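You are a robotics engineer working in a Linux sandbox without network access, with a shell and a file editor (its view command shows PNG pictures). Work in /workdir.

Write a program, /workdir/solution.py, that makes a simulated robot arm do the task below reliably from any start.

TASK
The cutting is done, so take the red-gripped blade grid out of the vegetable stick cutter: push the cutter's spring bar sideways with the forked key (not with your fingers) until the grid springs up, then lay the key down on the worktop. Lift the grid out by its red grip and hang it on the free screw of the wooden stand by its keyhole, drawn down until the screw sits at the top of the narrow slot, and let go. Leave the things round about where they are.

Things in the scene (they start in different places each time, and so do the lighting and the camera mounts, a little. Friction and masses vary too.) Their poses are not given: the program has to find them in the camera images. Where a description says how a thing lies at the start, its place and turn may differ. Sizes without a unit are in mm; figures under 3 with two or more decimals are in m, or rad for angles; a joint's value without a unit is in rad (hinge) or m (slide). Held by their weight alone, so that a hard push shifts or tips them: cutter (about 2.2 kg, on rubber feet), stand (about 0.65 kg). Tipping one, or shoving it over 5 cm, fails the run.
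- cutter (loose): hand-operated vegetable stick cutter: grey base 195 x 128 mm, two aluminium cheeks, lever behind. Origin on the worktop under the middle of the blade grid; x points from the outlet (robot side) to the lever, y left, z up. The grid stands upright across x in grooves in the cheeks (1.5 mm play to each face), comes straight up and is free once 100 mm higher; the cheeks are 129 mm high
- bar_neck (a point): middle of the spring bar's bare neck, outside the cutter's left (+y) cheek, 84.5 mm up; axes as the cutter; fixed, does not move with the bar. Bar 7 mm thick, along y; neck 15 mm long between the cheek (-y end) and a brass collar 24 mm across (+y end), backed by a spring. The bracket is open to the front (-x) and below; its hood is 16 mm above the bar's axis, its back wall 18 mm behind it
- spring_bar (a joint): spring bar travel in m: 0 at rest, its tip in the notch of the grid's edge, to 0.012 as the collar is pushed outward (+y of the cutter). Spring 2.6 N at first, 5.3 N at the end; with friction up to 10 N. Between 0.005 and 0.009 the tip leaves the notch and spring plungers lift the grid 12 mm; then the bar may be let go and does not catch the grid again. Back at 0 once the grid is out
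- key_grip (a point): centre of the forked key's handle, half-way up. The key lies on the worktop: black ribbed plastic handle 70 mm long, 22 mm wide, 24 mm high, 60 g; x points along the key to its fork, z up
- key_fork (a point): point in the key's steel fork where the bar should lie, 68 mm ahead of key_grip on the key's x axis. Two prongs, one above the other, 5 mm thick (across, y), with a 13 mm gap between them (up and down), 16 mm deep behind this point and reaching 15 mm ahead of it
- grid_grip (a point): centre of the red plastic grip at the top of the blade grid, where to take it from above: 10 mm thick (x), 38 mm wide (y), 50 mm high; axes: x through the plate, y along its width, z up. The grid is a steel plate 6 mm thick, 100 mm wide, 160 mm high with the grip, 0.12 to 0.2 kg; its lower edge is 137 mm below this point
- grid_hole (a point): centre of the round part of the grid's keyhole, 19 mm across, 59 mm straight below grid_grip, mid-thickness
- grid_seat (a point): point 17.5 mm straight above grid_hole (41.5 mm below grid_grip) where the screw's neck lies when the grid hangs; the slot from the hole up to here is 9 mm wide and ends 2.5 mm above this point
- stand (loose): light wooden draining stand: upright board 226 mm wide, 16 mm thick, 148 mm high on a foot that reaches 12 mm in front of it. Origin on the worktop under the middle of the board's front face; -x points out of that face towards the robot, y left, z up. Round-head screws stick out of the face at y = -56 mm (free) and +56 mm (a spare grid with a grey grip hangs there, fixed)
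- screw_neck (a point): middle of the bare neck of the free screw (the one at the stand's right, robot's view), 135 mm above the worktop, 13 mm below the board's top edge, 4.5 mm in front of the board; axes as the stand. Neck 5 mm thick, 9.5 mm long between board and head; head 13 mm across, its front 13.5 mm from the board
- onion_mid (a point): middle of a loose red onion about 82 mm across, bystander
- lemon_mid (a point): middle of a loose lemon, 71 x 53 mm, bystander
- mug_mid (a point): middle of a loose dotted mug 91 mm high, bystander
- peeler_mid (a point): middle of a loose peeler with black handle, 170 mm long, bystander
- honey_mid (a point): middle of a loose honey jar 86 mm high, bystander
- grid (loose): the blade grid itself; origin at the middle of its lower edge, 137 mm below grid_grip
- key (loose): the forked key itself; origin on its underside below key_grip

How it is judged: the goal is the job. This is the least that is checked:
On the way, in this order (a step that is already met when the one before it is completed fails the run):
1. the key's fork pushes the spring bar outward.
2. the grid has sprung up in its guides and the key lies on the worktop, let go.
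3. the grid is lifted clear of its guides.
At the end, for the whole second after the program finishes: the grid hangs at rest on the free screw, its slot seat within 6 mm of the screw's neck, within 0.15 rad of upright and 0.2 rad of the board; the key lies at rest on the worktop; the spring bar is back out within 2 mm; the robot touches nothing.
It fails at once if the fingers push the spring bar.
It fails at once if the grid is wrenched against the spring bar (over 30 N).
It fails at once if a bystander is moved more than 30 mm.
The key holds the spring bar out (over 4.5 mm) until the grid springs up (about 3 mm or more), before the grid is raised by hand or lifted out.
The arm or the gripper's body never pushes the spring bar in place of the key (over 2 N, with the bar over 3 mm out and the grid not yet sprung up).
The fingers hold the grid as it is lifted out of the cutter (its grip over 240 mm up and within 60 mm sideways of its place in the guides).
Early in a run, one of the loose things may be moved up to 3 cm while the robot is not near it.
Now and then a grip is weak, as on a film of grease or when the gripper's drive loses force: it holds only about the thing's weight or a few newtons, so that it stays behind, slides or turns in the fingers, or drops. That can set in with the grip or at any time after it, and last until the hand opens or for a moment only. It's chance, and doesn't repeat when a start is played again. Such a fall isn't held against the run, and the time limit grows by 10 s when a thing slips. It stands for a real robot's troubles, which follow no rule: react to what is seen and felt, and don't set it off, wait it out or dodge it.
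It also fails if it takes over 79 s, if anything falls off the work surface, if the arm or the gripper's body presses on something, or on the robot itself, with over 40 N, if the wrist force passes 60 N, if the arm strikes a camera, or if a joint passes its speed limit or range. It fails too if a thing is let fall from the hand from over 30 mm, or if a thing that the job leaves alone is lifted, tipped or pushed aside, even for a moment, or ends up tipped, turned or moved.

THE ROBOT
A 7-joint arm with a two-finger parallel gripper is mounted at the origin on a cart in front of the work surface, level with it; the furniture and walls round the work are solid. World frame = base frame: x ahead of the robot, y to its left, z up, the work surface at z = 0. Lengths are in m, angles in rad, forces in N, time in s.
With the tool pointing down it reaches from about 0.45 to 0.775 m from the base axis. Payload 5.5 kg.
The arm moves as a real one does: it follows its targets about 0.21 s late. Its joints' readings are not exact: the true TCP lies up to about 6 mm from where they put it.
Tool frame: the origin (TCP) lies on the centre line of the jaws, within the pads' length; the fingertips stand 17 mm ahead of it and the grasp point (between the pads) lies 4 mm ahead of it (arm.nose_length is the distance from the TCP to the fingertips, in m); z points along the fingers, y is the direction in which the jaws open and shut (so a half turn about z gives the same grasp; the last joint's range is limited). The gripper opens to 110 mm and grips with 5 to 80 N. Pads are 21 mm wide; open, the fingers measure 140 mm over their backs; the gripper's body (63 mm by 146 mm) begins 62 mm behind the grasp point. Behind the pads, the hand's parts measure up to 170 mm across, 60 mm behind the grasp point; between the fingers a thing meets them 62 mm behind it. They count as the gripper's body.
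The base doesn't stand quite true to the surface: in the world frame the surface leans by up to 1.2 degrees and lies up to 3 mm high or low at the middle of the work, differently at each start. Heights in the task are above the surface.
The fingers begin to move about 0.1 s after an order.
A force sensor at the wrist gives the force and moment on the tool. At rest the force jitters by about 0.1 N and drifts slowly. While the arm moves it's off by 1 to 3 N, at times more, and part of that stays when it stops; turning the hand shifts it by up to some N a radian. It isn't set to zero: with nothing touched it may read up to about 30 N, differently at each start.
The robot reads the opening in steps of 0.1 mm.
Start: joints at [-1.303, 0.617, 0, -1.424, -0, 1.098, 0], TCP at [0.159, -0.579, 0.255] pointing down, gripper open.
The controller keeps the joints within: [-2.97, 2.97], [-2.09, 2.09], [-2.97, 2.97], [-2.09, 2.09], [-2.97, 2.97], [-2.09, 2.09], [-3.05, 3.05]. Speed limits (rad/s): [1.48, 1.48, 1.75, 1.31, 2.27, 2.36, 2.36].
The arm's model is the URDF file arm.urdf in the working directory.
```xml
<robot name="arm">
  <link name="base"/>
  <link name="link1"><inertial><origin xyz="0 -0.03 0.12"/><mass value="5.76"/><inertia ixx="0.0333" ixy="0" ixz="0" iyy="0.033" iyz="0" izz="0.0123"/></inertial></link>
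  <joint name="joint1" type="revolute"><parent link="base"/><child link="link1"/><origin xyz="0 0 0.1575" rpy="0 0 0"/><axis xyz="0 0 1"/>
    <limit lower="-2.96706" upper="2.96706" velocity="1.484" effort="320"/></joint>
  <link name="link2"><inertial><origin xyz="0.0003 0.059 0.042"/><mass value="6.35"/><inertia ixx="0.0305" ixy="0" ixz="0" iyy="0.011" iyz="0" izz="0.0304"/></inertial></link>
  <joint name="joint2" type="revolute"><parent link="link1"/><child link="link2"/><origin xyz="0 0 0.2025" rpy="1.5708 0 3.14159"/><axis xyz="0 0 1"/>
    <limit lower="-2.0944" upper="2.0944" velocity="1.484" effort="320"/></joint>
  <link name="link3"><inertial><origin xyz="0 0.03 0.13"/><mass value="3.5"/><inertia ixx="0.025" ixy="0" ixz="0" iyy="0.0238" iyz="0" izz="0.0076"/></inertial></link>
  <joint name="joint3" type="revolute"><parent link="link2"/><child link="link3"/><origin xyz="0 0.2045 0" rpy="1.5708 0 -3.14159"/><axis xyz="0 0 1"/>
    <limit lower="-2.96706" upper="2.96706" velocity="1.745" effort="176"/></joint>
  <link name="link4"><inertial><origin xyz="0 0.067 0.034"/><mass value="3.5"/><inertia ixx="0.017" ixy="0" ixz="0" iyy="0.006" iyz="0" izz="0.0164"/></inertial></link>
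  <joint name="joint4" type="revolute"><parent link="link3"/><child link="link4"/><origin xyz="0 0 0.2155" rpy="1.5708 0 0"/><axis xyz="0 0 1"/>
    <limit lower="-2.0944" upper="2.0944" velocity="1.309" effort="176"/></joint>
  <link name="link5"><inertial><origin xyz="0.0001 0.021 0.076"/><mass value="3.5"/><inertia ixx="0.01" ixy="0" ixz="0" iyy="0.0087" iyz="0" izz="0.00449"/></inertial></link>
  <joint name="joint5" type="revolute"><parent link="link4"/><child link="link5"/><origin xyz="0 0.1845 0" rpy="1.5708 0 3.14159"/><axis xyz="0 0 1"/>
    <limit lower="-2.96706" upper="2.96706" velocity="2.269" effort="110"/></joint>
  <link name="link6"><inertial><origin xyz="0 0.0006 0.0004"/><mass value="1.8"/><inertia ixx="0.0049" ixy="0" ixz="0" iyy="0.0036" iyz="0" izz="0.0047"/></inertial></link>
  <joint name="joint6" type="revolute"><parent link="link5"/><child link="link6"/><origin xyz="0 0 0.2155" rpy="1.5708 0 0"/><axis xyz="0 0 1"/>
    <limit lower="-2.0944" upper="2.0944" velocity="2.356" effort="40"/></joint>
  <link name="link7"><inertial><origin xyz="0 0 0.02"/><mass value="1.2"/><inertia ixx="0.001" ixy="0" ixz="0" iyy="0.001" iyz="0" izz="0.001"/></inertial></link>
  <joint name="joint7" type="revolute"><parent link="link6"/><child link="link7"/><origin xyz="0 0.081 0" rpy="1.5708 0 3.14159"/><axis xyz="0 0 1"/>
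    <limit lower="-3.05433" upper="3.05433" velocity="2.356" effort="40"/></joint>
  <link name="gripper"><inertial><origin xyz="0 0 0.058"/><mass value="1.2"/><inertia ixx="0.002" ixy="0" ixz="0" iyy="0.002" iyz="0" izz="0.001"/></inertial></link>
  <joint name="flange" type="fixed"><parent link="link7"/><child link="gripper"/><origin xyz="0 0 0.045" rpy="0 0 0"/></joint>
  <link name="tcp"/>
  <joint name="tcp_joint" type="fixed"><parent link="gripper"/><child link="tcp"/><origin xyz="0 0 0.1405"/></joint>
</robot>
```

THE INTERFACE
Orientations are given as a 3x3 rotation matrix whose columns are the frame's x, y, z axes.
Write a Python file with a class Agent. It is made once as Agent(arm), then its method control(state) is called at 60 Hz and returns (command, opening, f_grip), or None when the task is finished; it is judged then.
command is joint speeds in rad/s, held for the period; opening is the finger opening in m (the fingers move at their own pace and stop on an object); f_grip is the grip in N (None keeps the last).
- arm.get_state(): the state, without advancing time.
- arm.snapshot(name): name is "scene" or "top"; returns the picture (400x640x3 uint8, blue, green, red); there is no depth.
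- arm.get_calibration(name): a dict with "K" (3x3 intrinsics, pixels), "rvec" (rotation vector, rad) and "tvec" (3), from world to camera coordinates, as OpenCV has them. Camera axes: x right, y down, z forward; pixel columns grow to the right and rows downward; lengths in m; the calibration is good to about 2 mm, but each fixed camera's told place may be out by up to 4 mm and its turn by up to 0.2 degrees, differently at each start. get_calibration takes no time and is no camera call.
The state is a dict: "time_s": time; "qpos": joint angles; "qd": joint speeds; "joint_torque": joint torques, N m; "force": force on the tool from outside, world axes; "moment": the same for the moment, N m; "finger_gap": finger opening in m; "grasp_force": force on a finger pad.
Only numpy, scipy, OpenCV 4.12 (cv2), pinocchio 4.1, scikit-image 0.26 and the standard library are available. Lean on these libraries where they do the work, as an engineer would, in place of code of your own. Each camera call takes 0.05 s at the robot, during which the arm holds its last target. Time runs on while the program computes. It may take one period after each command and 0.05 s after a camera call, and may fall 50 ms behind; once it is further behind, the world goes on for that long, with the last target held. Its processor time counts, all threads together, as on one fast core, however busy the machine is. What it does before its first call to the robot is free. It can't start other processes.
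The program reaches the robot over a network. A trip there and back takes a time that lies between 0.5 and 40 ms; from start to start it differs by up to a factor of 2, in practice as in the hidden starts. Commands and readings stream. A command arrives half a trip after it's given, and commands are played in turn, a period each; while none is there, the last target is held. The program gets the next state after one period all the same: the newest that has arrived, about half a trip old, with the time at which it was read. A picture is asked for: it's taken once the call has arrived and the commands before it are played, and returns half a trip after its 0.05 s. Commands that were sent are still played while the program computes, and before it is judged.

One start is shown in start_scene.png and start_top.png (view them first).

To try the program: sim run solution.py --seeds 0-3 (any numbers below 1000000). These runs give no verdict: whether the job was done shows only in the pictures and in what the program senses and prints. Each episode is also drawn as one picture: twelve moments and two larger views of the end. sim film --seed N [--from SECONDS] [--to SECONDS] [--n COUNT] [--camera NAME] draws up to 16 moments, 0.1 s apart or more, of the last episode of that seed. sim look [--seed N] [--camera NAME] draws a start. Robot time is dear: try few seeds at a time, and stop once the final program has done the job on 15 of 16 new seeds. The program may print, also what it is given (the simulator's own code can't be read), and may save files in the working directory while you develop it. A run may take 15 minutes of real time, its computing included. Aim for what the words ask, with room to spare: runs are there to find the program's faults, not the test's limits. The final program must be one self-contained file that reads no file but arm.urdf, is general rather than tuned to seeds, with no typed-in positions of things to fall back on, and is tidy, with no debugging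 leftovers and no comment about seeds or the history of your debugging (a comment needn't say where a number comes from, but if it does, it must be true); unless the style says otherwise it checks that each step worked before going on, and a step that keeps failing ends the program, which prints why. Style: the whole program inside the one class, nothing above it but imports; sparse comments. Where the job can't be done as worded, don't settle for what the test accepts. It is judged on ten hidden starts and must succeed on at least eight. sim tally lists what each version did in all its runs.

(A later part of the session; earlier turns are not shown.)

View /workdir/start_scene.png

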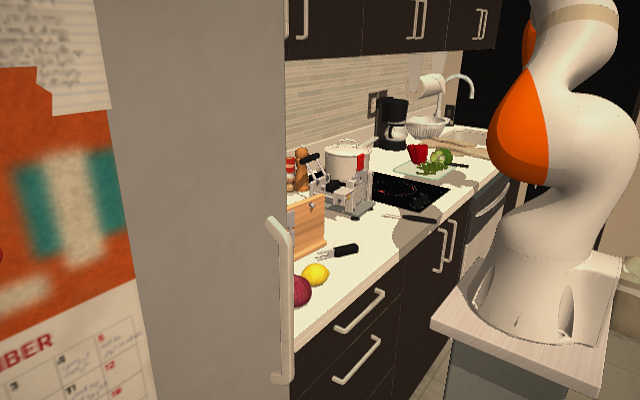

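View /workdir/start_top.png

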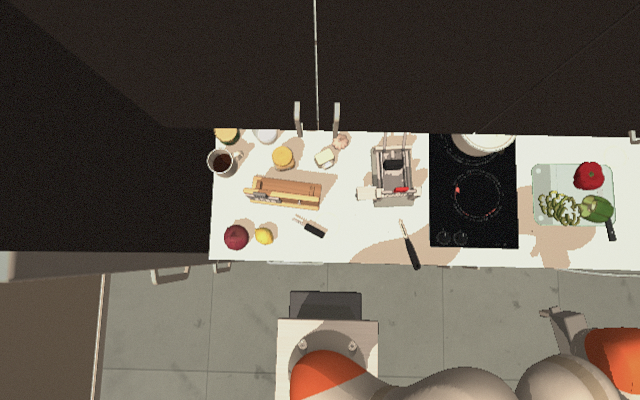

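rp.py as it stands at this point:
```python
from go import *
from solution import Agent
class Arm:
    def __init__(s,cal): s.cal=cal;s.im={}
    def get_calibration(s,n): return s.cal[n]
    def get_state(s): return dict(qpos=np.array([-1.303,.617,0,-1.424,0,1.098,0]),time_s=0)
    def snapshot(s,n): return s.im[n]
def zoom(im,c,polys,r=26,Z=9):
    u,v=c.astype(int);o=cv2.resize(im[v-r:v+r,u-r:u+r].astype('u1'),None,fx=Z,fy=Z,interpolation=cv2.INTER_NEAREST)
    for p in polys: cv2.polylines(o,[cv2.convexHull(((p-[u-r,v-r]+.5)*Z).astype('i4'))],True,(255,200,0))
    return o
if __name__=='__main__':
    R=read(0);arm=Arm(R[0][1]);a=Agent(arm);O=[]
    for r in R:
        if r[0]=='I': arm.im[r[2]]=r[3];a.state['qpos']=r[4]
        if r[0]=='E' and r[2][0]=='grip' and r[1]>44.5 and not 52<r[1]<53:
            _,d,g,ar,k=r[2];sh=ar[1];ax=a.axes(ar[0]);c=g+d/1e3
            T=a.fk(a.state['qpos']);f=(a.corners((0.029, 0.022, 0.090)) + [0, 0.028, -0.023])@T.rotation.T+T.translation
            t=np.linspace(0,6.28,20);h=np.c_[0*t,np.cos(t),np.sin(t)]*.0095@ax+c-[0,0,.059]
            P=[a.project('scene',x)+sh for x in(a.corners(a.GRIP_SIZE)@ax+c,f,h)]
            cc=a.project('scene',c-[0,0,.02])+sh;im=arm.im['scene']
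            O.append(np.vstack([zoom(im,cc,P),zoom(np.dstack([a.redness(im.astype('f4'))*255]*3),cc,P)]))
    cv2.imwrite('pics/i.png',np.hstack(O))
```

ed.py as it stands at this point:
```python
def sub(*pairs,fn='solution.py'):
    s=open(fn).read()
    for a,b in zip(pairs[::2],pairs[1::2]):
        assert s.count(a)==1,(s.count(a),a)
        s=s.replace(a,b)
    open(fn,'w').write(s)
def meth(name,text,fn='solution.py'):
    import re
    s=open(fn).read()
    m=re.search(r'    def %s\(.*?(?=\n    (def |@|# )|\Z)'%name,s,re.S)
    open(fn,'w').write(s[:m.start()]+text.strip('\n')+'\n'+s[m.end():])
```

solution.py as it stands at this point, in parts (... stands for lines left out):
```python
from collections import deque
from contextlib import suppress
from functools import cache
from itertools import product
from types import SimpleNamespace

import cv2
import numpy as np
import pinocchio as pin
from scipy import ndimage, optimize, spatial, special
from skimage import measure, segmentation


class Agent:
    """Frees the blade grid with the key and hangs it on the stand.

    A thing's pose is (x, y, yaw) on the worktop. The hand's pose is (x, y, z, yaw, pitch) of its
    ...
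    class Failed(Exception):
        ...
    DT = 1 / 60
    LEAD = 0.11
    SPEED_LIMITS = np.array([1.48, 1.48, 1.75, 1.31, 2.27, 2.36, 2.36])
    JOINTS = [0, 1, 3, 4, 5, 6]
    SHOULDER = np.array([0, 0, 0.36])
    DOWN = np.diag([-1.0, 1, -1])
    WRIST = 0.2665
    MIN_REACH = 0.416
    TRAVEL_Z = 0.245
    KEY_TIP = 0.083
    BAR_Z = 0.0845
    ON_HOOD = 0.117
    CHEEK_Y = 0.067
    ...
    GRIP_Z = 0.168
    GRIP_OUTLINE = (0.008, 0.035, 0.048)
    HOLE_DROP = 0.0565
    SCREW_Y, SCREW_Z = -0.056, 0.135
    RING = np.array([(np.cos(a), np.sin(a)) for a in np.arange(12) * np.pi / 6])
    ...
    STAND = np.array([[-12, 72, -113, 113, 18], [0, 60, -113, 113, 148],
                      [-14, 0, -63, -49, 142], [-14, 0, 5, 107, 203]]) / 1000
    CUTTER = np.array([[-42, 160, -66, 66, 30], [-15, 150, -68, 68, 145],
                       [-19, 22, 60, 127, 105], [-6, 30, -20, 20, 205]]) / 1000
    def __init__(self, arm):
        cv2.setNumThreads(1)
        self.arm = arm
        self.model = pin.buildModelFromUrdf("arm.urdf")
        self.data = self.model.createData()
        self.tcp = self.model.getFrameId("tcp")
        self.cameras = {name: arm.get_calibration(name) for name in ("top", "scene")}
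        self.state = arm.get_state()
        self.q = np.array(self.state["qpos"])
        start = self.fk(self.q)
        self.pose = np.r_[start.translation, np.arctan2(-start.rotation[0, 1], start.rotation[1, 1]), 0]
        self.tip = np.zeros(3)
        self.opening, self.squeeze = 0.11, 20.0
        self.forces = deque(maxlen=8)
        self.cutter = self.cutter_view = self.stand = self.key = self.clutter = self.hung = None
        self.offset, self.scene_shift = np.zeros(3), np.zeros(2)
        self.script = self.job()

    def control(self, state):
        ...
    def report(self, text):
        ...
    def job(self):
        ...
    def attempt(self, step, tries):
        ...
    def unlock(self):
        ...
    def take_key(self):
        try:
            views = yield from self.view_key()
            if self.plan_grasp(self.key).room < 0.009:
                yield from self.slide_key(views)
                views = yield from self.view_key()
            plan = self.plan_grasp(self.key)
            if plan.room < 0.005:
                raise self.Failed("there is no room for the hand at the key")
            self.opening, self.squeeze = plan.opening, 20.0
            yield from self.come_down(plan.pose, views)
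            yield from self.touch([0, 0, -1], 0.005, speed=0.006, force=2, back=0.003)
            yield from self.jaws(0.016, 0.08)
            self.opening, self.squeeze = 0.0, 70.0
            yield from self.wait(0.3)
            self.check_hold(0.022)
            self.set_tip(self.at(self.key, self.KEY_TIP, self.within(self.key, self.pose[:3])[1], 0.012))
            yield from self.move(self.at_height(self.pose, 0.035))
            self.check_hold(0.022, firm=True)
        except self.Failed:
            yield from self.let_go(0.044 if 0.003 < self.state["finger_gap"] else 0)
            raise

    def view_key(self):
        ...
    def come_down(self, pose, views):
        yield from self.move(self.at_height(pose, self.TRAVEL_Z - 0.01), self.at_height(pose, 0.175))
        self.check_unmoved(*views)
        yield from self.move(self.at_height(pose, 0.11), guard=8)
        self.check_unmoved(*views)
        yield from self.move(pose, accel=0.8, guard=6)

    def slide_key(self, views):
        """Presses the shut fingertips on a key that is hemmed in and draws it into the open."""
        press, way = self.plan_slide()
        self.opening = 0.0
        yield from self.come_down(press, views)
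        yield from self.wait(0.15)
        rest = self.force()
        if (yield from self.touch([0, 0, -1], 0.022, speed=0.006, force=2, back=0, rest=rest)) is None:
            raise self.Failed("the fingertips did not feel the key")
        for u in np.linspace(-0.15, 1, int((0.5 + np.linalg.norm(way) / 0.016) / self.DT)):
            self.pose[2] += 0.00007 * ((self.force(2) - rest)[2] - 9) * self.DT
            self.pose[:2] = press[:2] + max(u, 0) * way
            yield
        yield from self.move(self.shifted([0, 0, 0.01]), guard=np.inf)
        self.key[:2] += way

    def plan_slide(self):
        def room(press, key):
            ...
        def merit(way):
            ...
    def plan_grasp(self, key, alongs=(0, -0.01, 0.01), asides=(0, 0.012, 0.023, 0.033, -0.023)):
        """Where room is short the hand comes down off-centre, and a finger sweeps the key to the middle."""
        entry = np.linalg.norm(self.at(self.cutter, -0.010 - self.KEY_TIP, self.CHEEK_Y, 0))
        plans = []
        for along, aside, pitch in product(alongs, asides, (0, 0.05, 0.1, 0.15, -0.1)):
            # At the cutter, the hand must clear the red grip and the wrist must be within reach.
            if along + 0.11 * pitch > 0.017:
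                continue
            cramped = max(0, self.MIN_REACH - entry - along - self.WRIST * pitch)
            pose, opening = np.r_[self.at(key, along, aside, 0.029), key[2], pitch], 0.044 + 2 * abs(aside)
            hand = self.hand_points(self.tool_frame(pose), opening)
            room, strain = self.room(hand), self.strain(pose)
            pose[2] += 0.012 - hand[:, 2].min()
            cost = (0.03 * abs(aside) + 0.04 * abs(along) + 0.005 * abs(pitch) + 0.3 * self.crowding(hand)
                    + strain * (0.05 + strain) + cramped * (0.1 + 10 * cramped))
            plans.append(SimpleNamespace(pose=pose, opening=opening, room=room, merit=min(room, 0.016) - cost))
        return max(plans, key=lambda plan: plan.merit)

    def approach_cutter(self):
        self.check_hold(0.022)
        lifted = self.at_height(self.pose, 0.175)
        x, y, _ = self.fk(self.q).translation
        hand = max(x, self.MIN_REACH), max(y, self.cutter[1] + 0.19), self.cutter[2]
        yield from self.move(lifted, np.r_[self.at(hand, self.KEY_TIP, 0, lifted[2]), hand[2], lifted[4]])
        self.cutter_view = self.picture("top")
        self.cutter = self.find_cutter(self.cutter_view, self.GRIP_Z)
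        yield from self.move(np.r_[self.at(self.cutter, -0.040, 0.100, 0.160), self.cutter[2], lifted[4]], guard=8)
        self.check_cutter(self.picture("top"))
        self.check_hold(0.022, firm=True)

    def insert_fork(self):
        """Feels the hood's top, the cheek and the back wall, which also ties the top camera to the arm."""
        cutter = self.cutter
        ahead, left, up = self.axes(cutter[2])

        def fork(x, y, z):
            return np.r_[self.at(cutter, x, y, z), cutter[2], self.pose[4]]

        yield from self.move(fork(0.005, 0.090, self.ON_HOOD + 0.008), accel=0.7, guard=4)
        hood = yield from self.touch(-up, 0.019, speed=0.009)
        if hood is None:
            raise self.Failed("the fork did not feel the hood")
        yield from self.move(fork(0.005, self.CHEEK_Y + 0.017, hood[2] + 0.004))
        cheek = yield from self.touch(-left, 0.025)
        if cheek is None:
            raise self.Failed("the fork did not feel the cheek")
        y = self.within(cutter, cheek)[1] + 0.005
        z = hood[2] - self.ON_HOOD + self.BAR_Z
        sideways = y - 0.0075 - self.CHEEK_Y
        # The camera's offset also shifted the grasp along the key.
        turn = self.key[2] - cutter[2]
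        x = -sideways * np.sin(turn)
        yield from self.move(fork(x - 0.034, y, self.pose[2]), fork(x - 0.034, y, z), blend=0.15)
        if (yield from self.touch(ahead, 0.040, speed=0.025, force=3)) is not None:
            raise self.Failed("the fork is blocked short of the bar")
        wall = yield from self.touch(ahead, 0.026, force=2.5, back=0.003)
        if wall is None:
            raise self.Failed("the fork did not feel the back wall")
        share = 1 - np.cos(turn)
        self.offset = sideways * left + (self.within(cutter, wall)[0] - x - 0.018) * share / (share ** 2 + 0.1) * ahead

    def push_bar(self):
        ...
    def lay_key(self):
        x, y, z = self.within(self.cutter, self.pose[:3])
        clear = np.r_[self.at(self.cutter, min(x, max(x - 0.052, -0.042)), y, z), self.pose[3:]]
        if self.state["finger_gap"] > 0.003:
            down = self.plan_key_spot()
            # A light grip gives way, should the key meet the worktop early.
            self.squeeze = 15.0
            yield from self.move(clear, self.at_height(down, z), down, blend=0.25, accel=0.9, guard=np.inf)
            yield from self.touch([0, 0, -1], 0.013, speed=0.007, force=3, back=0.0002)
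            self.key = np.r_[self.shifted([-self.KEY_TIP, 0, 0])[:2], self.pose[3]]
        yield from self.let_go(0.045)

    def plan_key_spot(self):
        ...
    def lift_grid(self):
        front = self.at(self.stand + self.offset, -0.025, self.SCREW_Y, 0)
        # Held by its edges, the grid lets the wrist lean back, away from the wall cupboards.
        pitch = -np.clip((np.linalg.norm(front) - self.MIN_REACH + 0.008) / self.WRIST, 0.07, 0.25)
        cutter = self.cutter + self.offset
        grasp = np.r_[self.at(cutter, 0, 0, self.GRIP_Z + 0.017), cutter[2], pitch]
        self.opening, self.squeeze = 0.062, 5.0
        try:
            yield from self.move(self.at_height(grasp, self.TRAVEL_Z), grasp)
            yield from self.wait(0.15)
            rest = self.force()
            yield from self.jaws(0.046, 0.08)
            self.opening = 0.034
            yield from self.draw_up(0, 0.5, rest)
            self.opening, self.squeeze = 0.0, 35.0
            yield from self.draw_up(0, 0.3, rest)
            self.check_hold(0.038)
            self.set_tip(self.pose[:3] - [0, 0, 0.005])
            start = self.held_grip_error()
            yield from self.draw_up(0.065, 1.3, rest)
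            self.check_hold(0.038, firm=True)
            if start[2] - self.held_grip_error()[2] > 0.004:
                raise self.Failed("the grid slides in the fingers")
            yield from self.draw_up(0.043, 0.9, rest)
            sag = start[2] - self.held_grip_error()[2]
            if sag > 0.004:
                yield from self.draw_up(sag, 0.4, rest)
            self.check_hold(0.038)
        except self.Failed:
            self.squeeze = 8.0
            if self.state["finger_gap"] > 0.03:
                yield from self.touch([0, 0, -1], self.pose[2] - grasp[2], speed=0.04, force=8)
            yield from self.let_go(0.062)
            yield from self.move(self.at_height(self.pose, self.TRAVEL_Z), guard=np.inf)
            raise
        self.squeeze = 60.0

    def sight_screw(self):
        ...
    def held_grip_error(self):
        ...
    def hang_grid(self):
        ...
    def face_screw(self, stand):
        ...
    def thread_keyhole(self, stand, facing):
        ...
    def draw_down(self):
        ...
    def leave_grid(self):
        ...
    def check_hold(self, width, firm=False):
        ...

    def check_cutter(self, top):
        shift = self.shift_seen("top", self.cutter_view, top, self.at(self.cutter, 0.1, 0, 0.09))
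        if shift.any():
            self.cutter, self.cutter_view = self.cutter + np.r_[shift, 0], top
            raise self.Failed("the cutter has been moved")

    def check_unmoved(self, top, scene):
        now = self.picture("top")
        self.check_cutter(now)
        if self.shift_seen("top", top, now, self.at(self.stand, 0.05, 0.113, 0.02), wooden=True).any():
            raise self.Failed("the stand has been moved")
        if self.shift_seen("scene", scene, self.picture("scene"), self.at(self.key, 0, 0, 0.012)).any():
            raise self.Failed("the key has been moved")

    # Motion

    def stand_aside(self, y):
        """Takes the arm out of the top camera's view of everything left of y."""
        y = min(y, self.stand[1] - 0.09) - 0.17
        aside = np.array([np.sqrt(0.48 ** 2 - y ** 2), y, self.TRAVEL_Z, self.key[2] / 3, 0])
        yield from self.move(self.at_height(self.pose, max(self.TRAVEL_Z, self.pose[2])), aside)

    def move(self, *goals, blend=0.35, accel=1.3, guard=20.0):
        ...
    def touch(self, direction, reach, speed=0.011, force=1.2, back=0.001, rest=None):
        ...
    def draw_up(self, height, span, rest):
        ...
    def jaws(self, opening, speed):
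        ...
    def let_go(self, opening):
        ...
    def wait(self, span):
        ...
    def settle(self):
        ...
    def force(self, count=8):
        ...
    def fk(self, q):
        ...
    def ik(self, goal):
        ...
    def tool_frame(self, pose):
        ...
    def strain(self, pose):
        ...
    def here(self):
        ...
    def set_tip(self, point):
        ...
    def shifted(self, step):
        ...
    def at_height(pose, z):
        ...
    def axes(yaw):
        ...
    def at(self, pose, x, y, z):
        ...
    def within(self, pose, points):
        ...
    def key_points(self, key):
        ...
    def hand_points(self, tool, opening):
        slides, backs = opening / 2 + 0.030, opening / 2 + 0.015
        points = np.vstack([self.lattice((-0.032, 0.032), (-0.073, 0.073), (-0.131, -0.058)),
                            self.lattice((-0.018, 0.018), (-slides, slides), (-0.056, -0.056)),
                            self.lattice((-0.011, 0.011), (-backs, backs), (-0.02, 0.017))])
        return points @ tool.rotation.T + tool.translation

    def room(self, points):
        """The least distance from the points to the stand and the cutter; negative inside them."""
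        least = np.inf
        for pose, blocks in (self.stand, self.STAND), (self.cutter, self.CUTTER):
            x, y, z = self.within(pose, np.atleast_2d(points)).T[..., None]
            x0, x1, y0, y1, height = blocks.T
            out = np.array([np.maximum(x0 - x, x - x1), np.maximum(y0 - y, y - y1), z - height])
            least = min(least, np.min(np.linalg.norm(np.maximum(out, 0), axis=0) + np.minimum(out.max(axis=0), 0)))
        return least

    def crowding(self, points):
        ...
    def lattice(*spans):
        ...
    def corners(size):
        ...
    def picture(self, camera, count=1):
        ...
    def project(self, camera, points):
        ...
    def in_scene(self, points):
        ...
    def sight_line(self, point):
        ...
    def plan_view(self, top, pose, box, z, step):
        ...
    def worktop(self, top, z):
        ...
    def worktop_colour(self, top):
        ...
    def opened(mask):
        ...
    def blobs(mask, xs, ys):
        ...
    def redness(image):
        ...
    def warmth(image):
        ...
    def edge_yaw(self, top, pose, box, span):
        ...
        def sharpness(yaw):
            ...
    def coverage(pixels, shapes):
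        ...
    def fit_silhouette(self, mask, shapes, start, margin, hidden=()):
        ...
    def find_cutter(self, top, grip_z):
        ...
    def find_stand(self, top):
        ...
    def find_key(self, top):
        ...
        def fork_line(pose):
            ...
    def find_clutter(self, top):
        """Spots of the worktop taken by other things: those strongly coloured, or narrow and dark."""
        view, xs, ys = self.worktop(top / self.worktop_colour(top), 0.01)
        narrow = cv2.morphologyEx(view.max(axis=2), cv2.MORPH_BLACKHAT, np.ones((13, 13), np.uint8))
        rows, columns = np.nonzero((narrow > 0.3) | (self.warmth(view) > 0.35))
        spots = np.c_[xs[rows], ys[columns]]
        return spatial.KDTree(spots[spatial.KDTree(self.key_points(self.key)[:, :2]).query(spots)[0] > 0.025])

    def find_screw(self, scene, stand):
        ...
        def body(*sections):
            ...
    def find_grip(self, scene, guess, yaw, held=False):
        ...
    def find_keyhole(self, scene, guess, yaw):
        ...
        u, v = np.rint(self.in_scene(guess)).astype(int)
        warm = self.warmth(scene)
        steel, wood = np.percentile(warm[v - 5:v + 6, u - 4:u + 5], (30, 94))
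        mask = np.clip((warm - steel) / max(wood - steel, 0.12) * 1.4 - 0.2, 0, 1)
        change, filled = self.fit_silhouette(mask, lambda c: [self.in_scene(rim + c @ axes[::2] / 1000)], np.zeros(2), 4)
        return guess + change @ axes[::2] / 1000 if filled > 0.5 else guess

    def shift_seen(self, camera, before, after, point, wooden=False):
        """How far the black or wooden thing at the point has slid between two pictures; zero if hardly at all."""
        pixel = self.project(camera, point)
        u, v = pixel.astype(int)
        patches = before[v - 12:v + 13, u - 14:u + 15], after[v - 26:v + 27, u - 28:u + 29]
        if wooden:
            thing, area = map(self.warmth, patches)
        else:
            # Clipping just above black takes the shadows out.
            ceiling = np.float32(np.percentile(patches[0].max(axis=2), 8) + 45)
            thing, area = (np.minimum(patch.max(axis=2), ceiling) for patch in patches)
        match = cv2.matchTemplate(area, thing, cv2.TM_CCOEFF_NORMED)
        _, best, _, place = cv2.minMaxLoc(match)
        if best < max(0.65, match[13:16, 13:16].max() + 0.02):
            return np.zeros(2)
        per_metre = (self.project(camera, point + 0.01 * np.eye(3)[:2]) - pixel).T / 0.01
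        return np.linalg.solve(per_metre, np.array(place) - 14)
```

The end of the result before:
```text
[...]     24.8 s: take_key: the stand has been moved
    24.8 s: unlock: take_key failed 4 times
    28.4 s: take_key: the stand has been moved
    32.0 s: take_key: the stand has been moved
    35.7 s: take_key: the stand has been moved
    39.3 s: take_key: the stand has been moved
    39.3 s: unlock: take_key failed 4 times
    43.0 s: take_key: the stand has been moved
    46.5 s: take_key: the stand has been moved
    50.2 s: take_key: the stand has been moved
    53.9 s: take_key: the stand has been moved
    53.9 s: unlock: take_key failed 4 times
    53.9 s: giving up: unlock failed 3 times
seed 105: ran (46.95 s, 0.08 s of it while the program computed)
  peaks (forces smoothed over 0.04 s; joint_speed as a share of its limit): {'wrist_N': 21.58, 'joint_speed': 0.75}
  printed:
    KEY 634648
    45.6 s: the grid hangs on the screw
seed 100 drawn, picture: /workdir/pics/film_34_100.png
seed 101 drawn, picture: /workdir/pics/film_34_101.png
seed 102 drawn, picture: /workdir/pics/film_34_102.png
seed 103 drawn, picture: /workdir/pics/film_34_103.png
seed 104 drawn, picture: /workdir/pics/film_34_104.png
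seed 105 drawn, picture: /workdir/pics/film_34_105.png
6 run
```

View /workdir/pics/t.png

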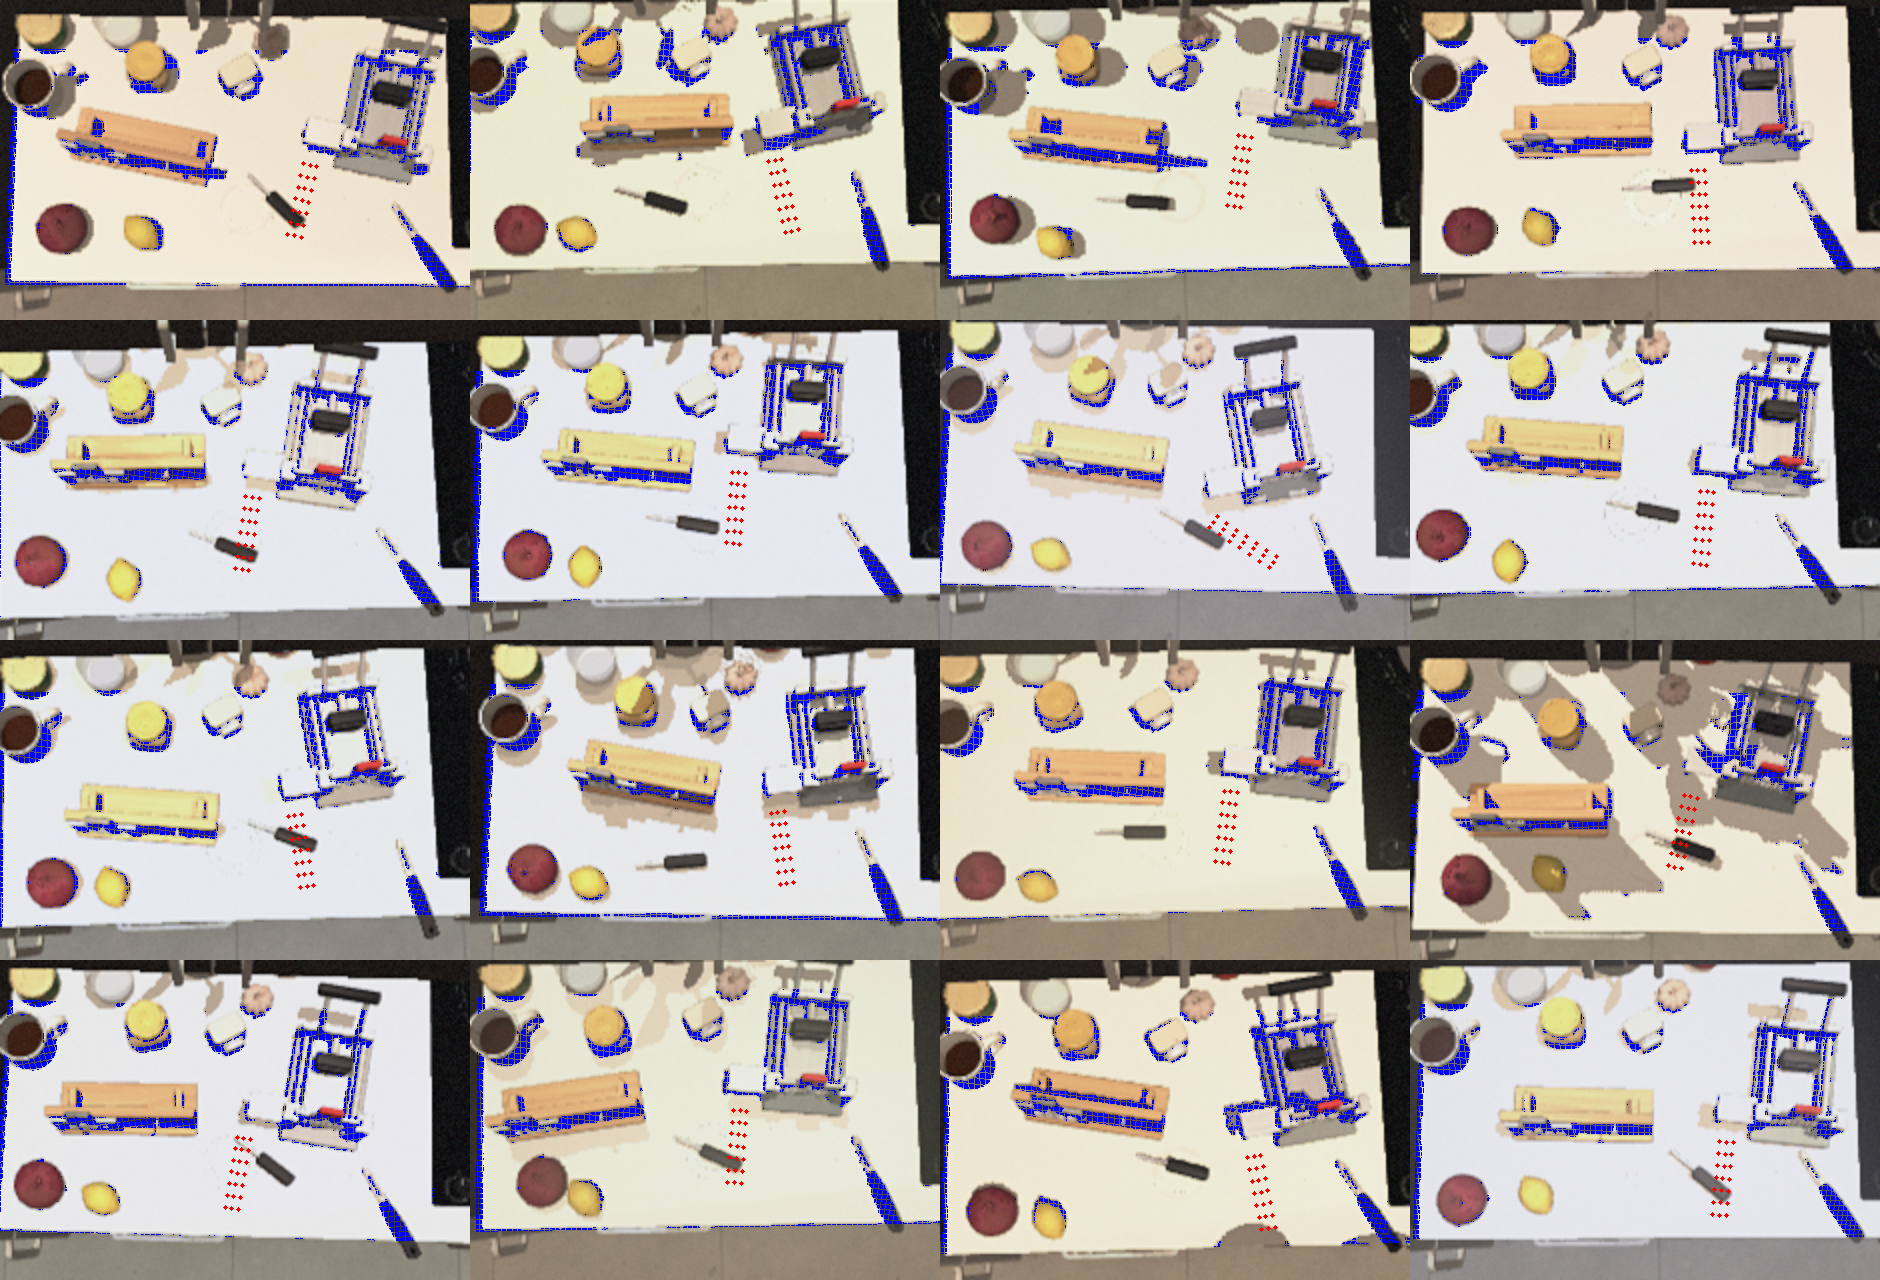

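```bash
cd /workdir; cat > sm.py <<'E'
from rp import *
import sys
def summ(s):
    R=read(s);L=np.array([r[1] for r in R if r[0]=='L']);F=L[:,7:10]-np.median(L[:,7:10],0);n=np.linalg.norm(F,axis=1);pk=[]
    while n.max()>13:
        k=n.argmax();pk.append((round(float(L[k,0]),1),F[k].round().tolist(),round(float(L[k,6]),3)));n[max(0,k-50):k+50]=0
    print(s,'peaks',pk,'\n   touch',[(round(r[1]),r[2][3]) for r in R if r[0]=='E' and r[2][0]=='touch'],'\n   ',[r[2][1] for r in R if r[0]=='E' and r[2][0] in('offset','hole')],[r[2][1] for r in R if r[0]=='E' and r[2][0]=='grip'][-1],'q4',L[:,19].min().round(3))
if __name__=='__main__':
    for s in range(int(sys.argv[1]),int(sys.argv[2])+1):summ(s)
E
python3 sm.py 100 105; python3 - <<'E'
from rp import *
R=read(104);a=Agent(Arm(R[0][1]))
for r in R:
    if r[0]=='E' and r[1]<22: print(round(r[1],1),*r[2])
T=[r for r in R if r[0]=='I' and r[2]=='top' and 13<r[1]<18]
cv2.imwrite('pics/i.png',np.hstack([cv2.resize(r[3][120:280,200:400],None,fx=3,fy=3) for r in T]))
E
```

View /workdir/pics/i.png

```text
100 peaks [(25.4, [-5.0, 0.0, 30.0], 0.008)] 
   touch [(7, None), (13, 8.2), (15, 6.1), (18, None), (19, 7.7), (20, 5.4), (21, None), (25, 11.1), (38, 9.9), (41, 16.7), (43, 16.8)] 
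    [array([-0.0028,  0.0091,  0.    ]), array([ 1.4, -0.1,  0.1])] [ 0.4 -0.   0.7] q4 -2.062
101 peaks [(28.9, [-4.0, 4.0, 29.0], 0.011)] 
   touch [(10, None), (16, 4.0), (18, 12.0), (21, None), (23, 12.7), (24, 5.1), (25, None), (29, 7.7), (41, 6.3), (44, 16.7), (47, 17.7)] 
    [array([0.0007, 0.0026, 0.    ]), array([ 1.3, -0.2,  0.2])] [ 3.1 -0.5 -1.4] q4 -2.079
102 peaks [(29.6, [-1.0, -0.0, 15.0], 0.011)] 
   touch [(10, None), (17, 9.3), (19, 12.6), (22, None), (23, 8.6), (24, 5.6), (26, None), (30, 7.6), (42, 10.3), (45, 16.7), (48, 17.9)] 
    [array([-0.003 ,  0.0022,  0.    ]), array([ 0.1, -0. ,  0.9])] [ 2.7 -0.2 -2.3] q4 -2.007
103 peaks [(29.5, [-5.0, 2.0, 28.0], 0.011)] 
   touch [(10, None), (16, 7.0), (19, 20.6), (22, None), (23, 13.2), (24, 5.4), (26, None), (30, 7.3), (42, 7.5), (45, 16.7), (47, 17.3)] 
    [array([ 0.002 , -0.0059,  0.    ]), array([ 1. ,  0.1, -0.3])] [-0. -0. -0.] q4 -2.035
104 peaks [(11.2, [-5.0, 0.0, 32.0], 0.044), (13.1, [4.0, -3.0, 16.0], 0.044)] 
   touch [(11, 9.2)] 
    [] [ 5.  -0.8 -0.6] q4 -2.079
105 peaks [(26.4, [-4.0, 1.0, 28.0], 0.012)] 
   touch [(7, None), (13, 7.9), (16, 17.0), (19, None), (20, 11.0), (21, 5.4), (22, None), (26, 7.1), (39, 10.8), (42, 16.5), (44, 16.8)] 
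    [array([-0.0012, -0.0025, -0.    ]), array([-0.2, -0. , -0.6])] [ 2.4  0.2 -0.1] q4 -2.073
0.0 find_cutter [ 0.5405 -0.1466 -0.159 ]
0.0 find_stand [0.4902 0.1095 0.0114]
0.0 find_key [0.4145 0.0431 1.3424]
0.0 grip [ 5.  -0.8 -0.6] [ 0.5405 -0.1466  0.168 ] (np.float64(-0.15899999999999948),) [0. 0.]
2.3 find_stand [0.4903 0.1095 0.0126]
2.3 find_key [0.4145 0.0431 1.3428]
2.3 plan_slide (array([0.4145, 0.0431, 0.053 , 0.0126, 0.    ]), array([-0.0125,  0.0217]))
2.3 plan [0.    0.    0.053] [0.0126 0.    ] 0.0306 0.0
4.3 REPORT take_key: the stand has been moved
5.9 find_stand [0.4823 0.0887 0.0222]
5.9 find_key [0.4145 0.0431 1.3426]
5.9 plan_slide (array([0.4145, 0.0431, 0.053 , 0.0222, 0.    ]), array([-0.0217,  0.0125]))
5.9 plan [0.    0.    0.053] [0.0222 0.    ] 0.0228 0.0
11.2 touch [ 0  0 -1] 22.0 9.2 [0.4145 0.0431 0.0438]
15.5 find_stand [0.4823 0.0887 0.0223]
15.5 find_key [0.3936 0.0551 1.3449]
15.5 plan [-0.01    0.012   0.0326] [1.3449 0.15  ] 0.0104 0.04797443134102144
17.5 REPORT take_key: the stand has been moved
19.1 find_stand [0.4821 0.0887 0.0227]
19.1 find_key [0.3936 0.0551 1.3445]
19.1 plan [-0.01    0.012   0.0326] [1.3445 0.15  ] 0.0104 0.04798612891115954
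21.1 REPORT take_key: the stand has been moved
```

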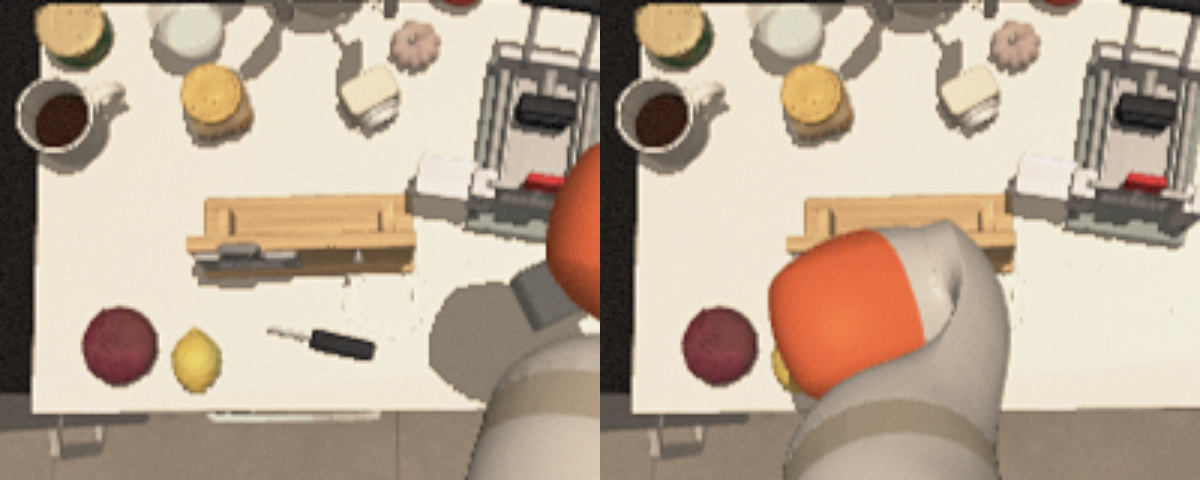

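```bash
cd /workdir; python3 - <<'E'
from ed import *
meth('shift_seen','''
    def shift_seen(self, camera, before, after, point, wooden=False):
        """How far the black or wooden thing at the point has slid between two pictures; zero if hardly at all."""
        pixel = self.project(camera, point)
        u, v = pixel.astype(int)
        patches = before[v - 12:v + 13, u - 14:u + 15], after[v - 26:v + 27, u - 28:u + 29]
        if wooden:
            thing, area = map(self.warmth, patches)
        else:
            # Clipping just above black takes the shadows out.
            ceiling = np.float32(np.percentile(patches[0].max(axis=2), 8) + 45)
            thing, area = (np.minimum(patch.max(axis=2), ceiling) for patch in patches)
        orange_arm = ndimage.binary_dilation(patches[1][..., 2] > 1.6 * patches[1][..., 1] + 10, iterations=2)
        windows, visible = (util.view_as_windows(image, thing.shape) for image in (area, ~orange_arm))
        misfit = np.where(visible, (windows - thing) ** 2, 0.3 * thing.var()).mean(axis=(2, 3))
        best, _, place, _ = cv2.minMaxLoc(misfit)
        if best > min(0.6 * thing.var(), misfit[13:16, 13:16].min() - 0.08 * thing.var()):
            return np.zeros(2)
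        per_metre = (self.project(camera, point + 0.01 * np.eye(3)[:2]) - pixel).T / 0.01
        return np.linalg.solve(per_metre, np.array(place) - 14)
''')
meth('check_unmoved','''
    def check_unmoved(self, top, scene):
        now = self.picture("top")
        self.check_cutter(now)
        if self.doubted is not None and np.abs(self.doubted - np.r_[self.stand[:2], self.key[:2]]).max() < 0.002:
            return  # A second look has shown the last alarm to be false.
        if (self.shift_seen("top", top, now, self.at(self.stand, 0.06, 0.113, 0.02), wooden=True).any()
                or self.shift_seen("scene", scene, self.picture("scene"), self.at(self.key, 0, 0, 0.012)).any()):
            self.doubted = np.r_[self.stand[:2], self.key[:2]]
            raise self.Failed("the stand or the key has been moved")
''')
sub('measure, segmentation','measure, segmentation, util','self.clutter = self.hung = None','self.clutter = None\n        self.doubted = self.hung = None',
'self.warmth(view) > 0.35','self.warmth(255 * view) > 0.35',
'''        yield from self.move(np.r_[self.at(self.cutter, -0.040, 0.100, 0.160), self.cutter[2], lifted[4]], guard=8)
''','''        yield from self.move(np.r_[self.at(self.cutter, -0.040, 0.088, 0.170), self.cutter[2], lifted[4]], guard=8)
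''',
'''        def fork(x, y, z):
            return np.r_[self.at(cutter, x, y, z), cutter[2], self.pose[4]]

        yield from self.move(fork(0.005, 0.090, self.ON_HOOD + 0.008), accel=0.7, guard=4)
''','''        def fork(x, y, z, turn=0):
            return np.r_[self.at(cutter, x, y, z), cutter[2] + turn, self.pose[4]]

        def room(pose):
            return min(self.room(self.hand_points(self.tool_frame(pose), 0.022), cutter=False), 0.018)

        over = max((fork(0.005, 0.088, self.ON_HOOD + 0.008, turn) for turn in (0, 0.1, 0.2)), key=room)
        way = [over] if room(fork(-0.02, 0.1, self.ON_HOOD)) > 0.015 else [self.at_height(over, self.pose[2]), over]
        yield from self.move(*way, accel=0.7, guard=4.5)
''','-left, 0.025','-left, 0.028',
'''    def room(self, points):''','''    def room(self, points, cutter=True):''',
'in (self.stand, self.STAND), (self.cutter, self.CUTTER):','in [(self.stand, self.STAND)] + cutter * [(self.cutter, self.CUTTER)]:',
'''        return max(plans, key=lambda plan: plan.merit)

    def approach''','''        plan = max(plans, key=lambda plan: plan.merit)
        # A higher hold lets the hand's body pass over a stand that is close to the bracket.
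        if self.room(self.at(self.cutter, *self.lattice((-0.15, -0.03), (0.1, 0.165), (0.1, 0.1)).T), cutter=False) < 0.01:
            plan.pose[2] += 0.003
        return plan

    def approach''',
'''            yield from self.touch([0, 0, -1], 0.013, speed=0.007, force=3''','''            self.squeeze = 8.0
            yield from self.touch([0, 0, -1], 0.015, speed=0.005, force=3''',
'0.022, speed=0.006, force=2, back=0','0.022, speed=0.005, force=2, back=0','0.005, speed=0.006, force=2','0.005, speed=0.005, force=2')
E
python3 - <<'E'
from rp import *
for s in (3,6,10,100,101,102,103,104,105):
    R=read(s);a=Agent(Arm(R[0][1]));last={};out=[];ref=None
    for r in R:
        if r[0]=='I':
            last[r[2]]=r[3].astype('f4')
            if ref and r[1]>ref[0]>0:
                if r[2]=='top': out.append('%.1f S%s C%s'%(r[1],(a.shift_seen('top',ref[1]['top'],last['top'],a.at(a.stand,.06,.113,.02),True)*1e3).round(),(a.shift_seen('top',t0,last['top'],a.at(a.cutter,.1,0,.09))*1e3).round()))
                else: out.append('K%s'%(a.shift_seen('scene',ref[1]['scene'],last['scene'],a.at(a.key,0,0,.012))*1e3).round())
        if r[0]=='E':
            n=r[2][0]
            if n=='find_cutter':
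                if r[1]>0: break
                a.cutter=r[2][1];t0=last['top']
            if n=='find_stand':a.stand=r[2][1]
            if n=='find_key':a.key=r[2][1];ref=(r[1],dict(last))
            if r[1]>23:break
    print(s,' '.join(out).replace('[0. 0.]','-'))
E
python3 go.py 104 v
```

```text
3 3.8 S- C- K[-20.   0.] 5.6 S- C- K[-20.   0.] 7.4 S- C- K- 8.2 S- C- K- 14.8 S- C-
6 3.7 S- C- K- 4.5 S- C- K[-16. -11.] 6.4 S- C- K[-16. -11.] 8.1 S- C- K- 8.9 S- C- K- 17.6 S- C- K[ 2. 71.] 19.2 S- C- K- 20.0 S- C- K- 25.1 S- C-
10 4.1 S[-13.  10.] C- 5.8 S[-13.  10.] C- K- 7.5 S- C- K- 8.3 S- C- K- 15.7 S- C- K[-37.  19.] 17.5 S- C- K- 18.3 S- C- K- 24.8 S- C-
100 3.8 S- C- K- 4.7 S- C- K- 10.2 S- C-
101 3.8 S- C- K[-24. -17.] 5.7 S- C- K[-24. -17.] 7.3 S- C- K- 8.1 S- C- K- 13.5 S- C-
102 3.9 S- C- K[-22.  -7.] 5.8 S- C- K[-22.  -7.] 7.4 S- C- K- 8.3 S- C- K- 14.0 S- C-
103 3.9 S[17. 20.] C- 5.6 S[17. 20.] C- K- 7.2 S- C- K- 8.0 S- C- K- 12.8 S- C-
104 4.1 S[ -7. -20.] C- 5.9 S[ -7. -20.] C- K- 7.6 S- C- K- 8.4 S- C- K- 15.5 S- C- K[-22.  10.] 17.3 S- C- 19.1 S- C- K- 20.9 S- C- 22.7 S- C- K- 24.6 S- C-
105 3.8 S- C- K- 4.6 S- C- K- 10.3 S- C-
seed 104: ran (60.49 s, 0.4 s of it while the program computed)
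  peaks (forces smoothed over 0.04 s; joint_speed as a share of its limit): {'wrist_N': 18.92, 'joint_speed': 0.66}
  printed:
    KEY 432830
    4.4 s: take_key: the stand or the key has been moved
    59.1 s: the grid hangs on the screw
seed 104 drawn, picture: /workdir/pics/film_35_104.png
1 run
 
seed 104
  0.0 find_cutter [ 0.5405 -0.1466 -0.159 ]
  0.0 find_stand [0.4902 0.1095 0.0114]
  0.0 find_key [0.4145 0.0431 1.3424]
  0.0 grip [ 5.  -0.8 -0.6]
  2.3 find_stand [0.4903 0.1095 0.012 ]
  2.3 find_key [0.4145 0.0431 1.3429]
  2.3 plan_slide (array([0.4145, 0.0431, 0.053 , 0.012 , 0.    ]), array([-0.0125,  0.0217]))
  2.3 plan [0.    0.    0.053] [0.012 0.   ] 0.0306 0.0
  4.4 REPORT take_key: the stand or the key has been moved
  6.0 find_stand [0.4823 0.0888 0.0224]
  6.0 find_key [0.4145 0.0431 1.3425]
  6.0 plan_slide (array([0.4145, 0.0431, 0.053 , 0.0224, 0.    ]), array([-0.0217,  0.0125]))
  6.0 plan [0.    0.    0.053] [0.0224 0.    ] 0.0228 0.0
  11.6 touch [ 0  0 -1] 22.0 9.2 [0.4145 0.043  0.0438]
  15.9 find_stand [0.4821 0.0886 0.0229]
  15.9 find_key [0.3936 0.0551 1.3449]
  15.9 plan [-0.01    0.012   0.0356] [1.3449 0.15  ] 0.0103 0.04968342113908594
  20.8 touch [ 0  0 -1] 5.0 None None
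  24.5 find_cutter [ 0.5406 -0.1464 -0.159 ]
  26.8 touch [-0.  0. -1.] 19.0 0.3 [ 0.5597 -0.0604  0.1247]
  28.9 touch [-0.2 -1.  -0. ] 28.0 10.4 [ 0.5572 -0.0745  0.1287]
  31.9 touch [ 1.  -0.2 -0. ] 40.0 None None
  33.8 touch [ 1.  -0.2 -0. ] 26.0 14.6 [ 0.5694 -0.0714  0.0922]
  33.8 offset [0.0032 0.0036 0.    ]
  34.6 touch [0.2 1.  0. ] 9.0 5.8 [ 0.5673 -0.0653  0.0922]
  36.0 touch [0.2 1.  0. ] 12.2 None None
  36.9 plan_key_spot [ 0.4773 -0.0552  0.019  -0.159   0.15  ]
  40.0 touch [ 0  0 -1] 15.0 5.0 [ 0.4772 -0.0552  0.014 ]
  42.3 find_key [ 0.3949 -0.0444 -0.1698]
  42.3 grip [-1.1  0.2  5.4]
  42.3 find_cutter [ 0.5404 -0.1497 -0.159 ]
  42.3 find_stand [0.4841 0.0953 0.0157]
  42.3 find_screw [ 0.0303 -0.393 ]
  44.9 draw_up [-0.   0.1  0. ]
  45.2 draw_up [-0.   0.1  0. ]
  45.2 grip [-1.8  0.3 -1.3]
  46.8 draw_up [ 0. -0. 65.]
  46.8 grip [-1.3  0.2 -1.2]
  48.1 draw_up [ 0.  0. 43.]
  48.1 grip [-0.2  0.  -1.6]
  50.5 grip [ 0.4  0.  -1.2]
  52.3 touch [1. 0. 0.] 17.0 9.2 [0.4712 0.0276 0.1926]
  52.3 grip [-0.1 -0.  -0.2]
  52.3 hole [ 1.2  0.  -1.5]
  52.3 grip [-0.2 -0.  -0.2]
  52.3 grip [-0.4 -0.  -0.4]
  55.3 touch [1. 0. 0.] 19.0 16.9 [0.4845 0.0419 0.1927]
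  57.9 touch [ 0  0 -1] 24.0 17.8 [0.4841 0.0419 0.1749]
  59.1 grip [0.4 0.  0.6]
  59.1 REPORT the grid hangs on the screw
```

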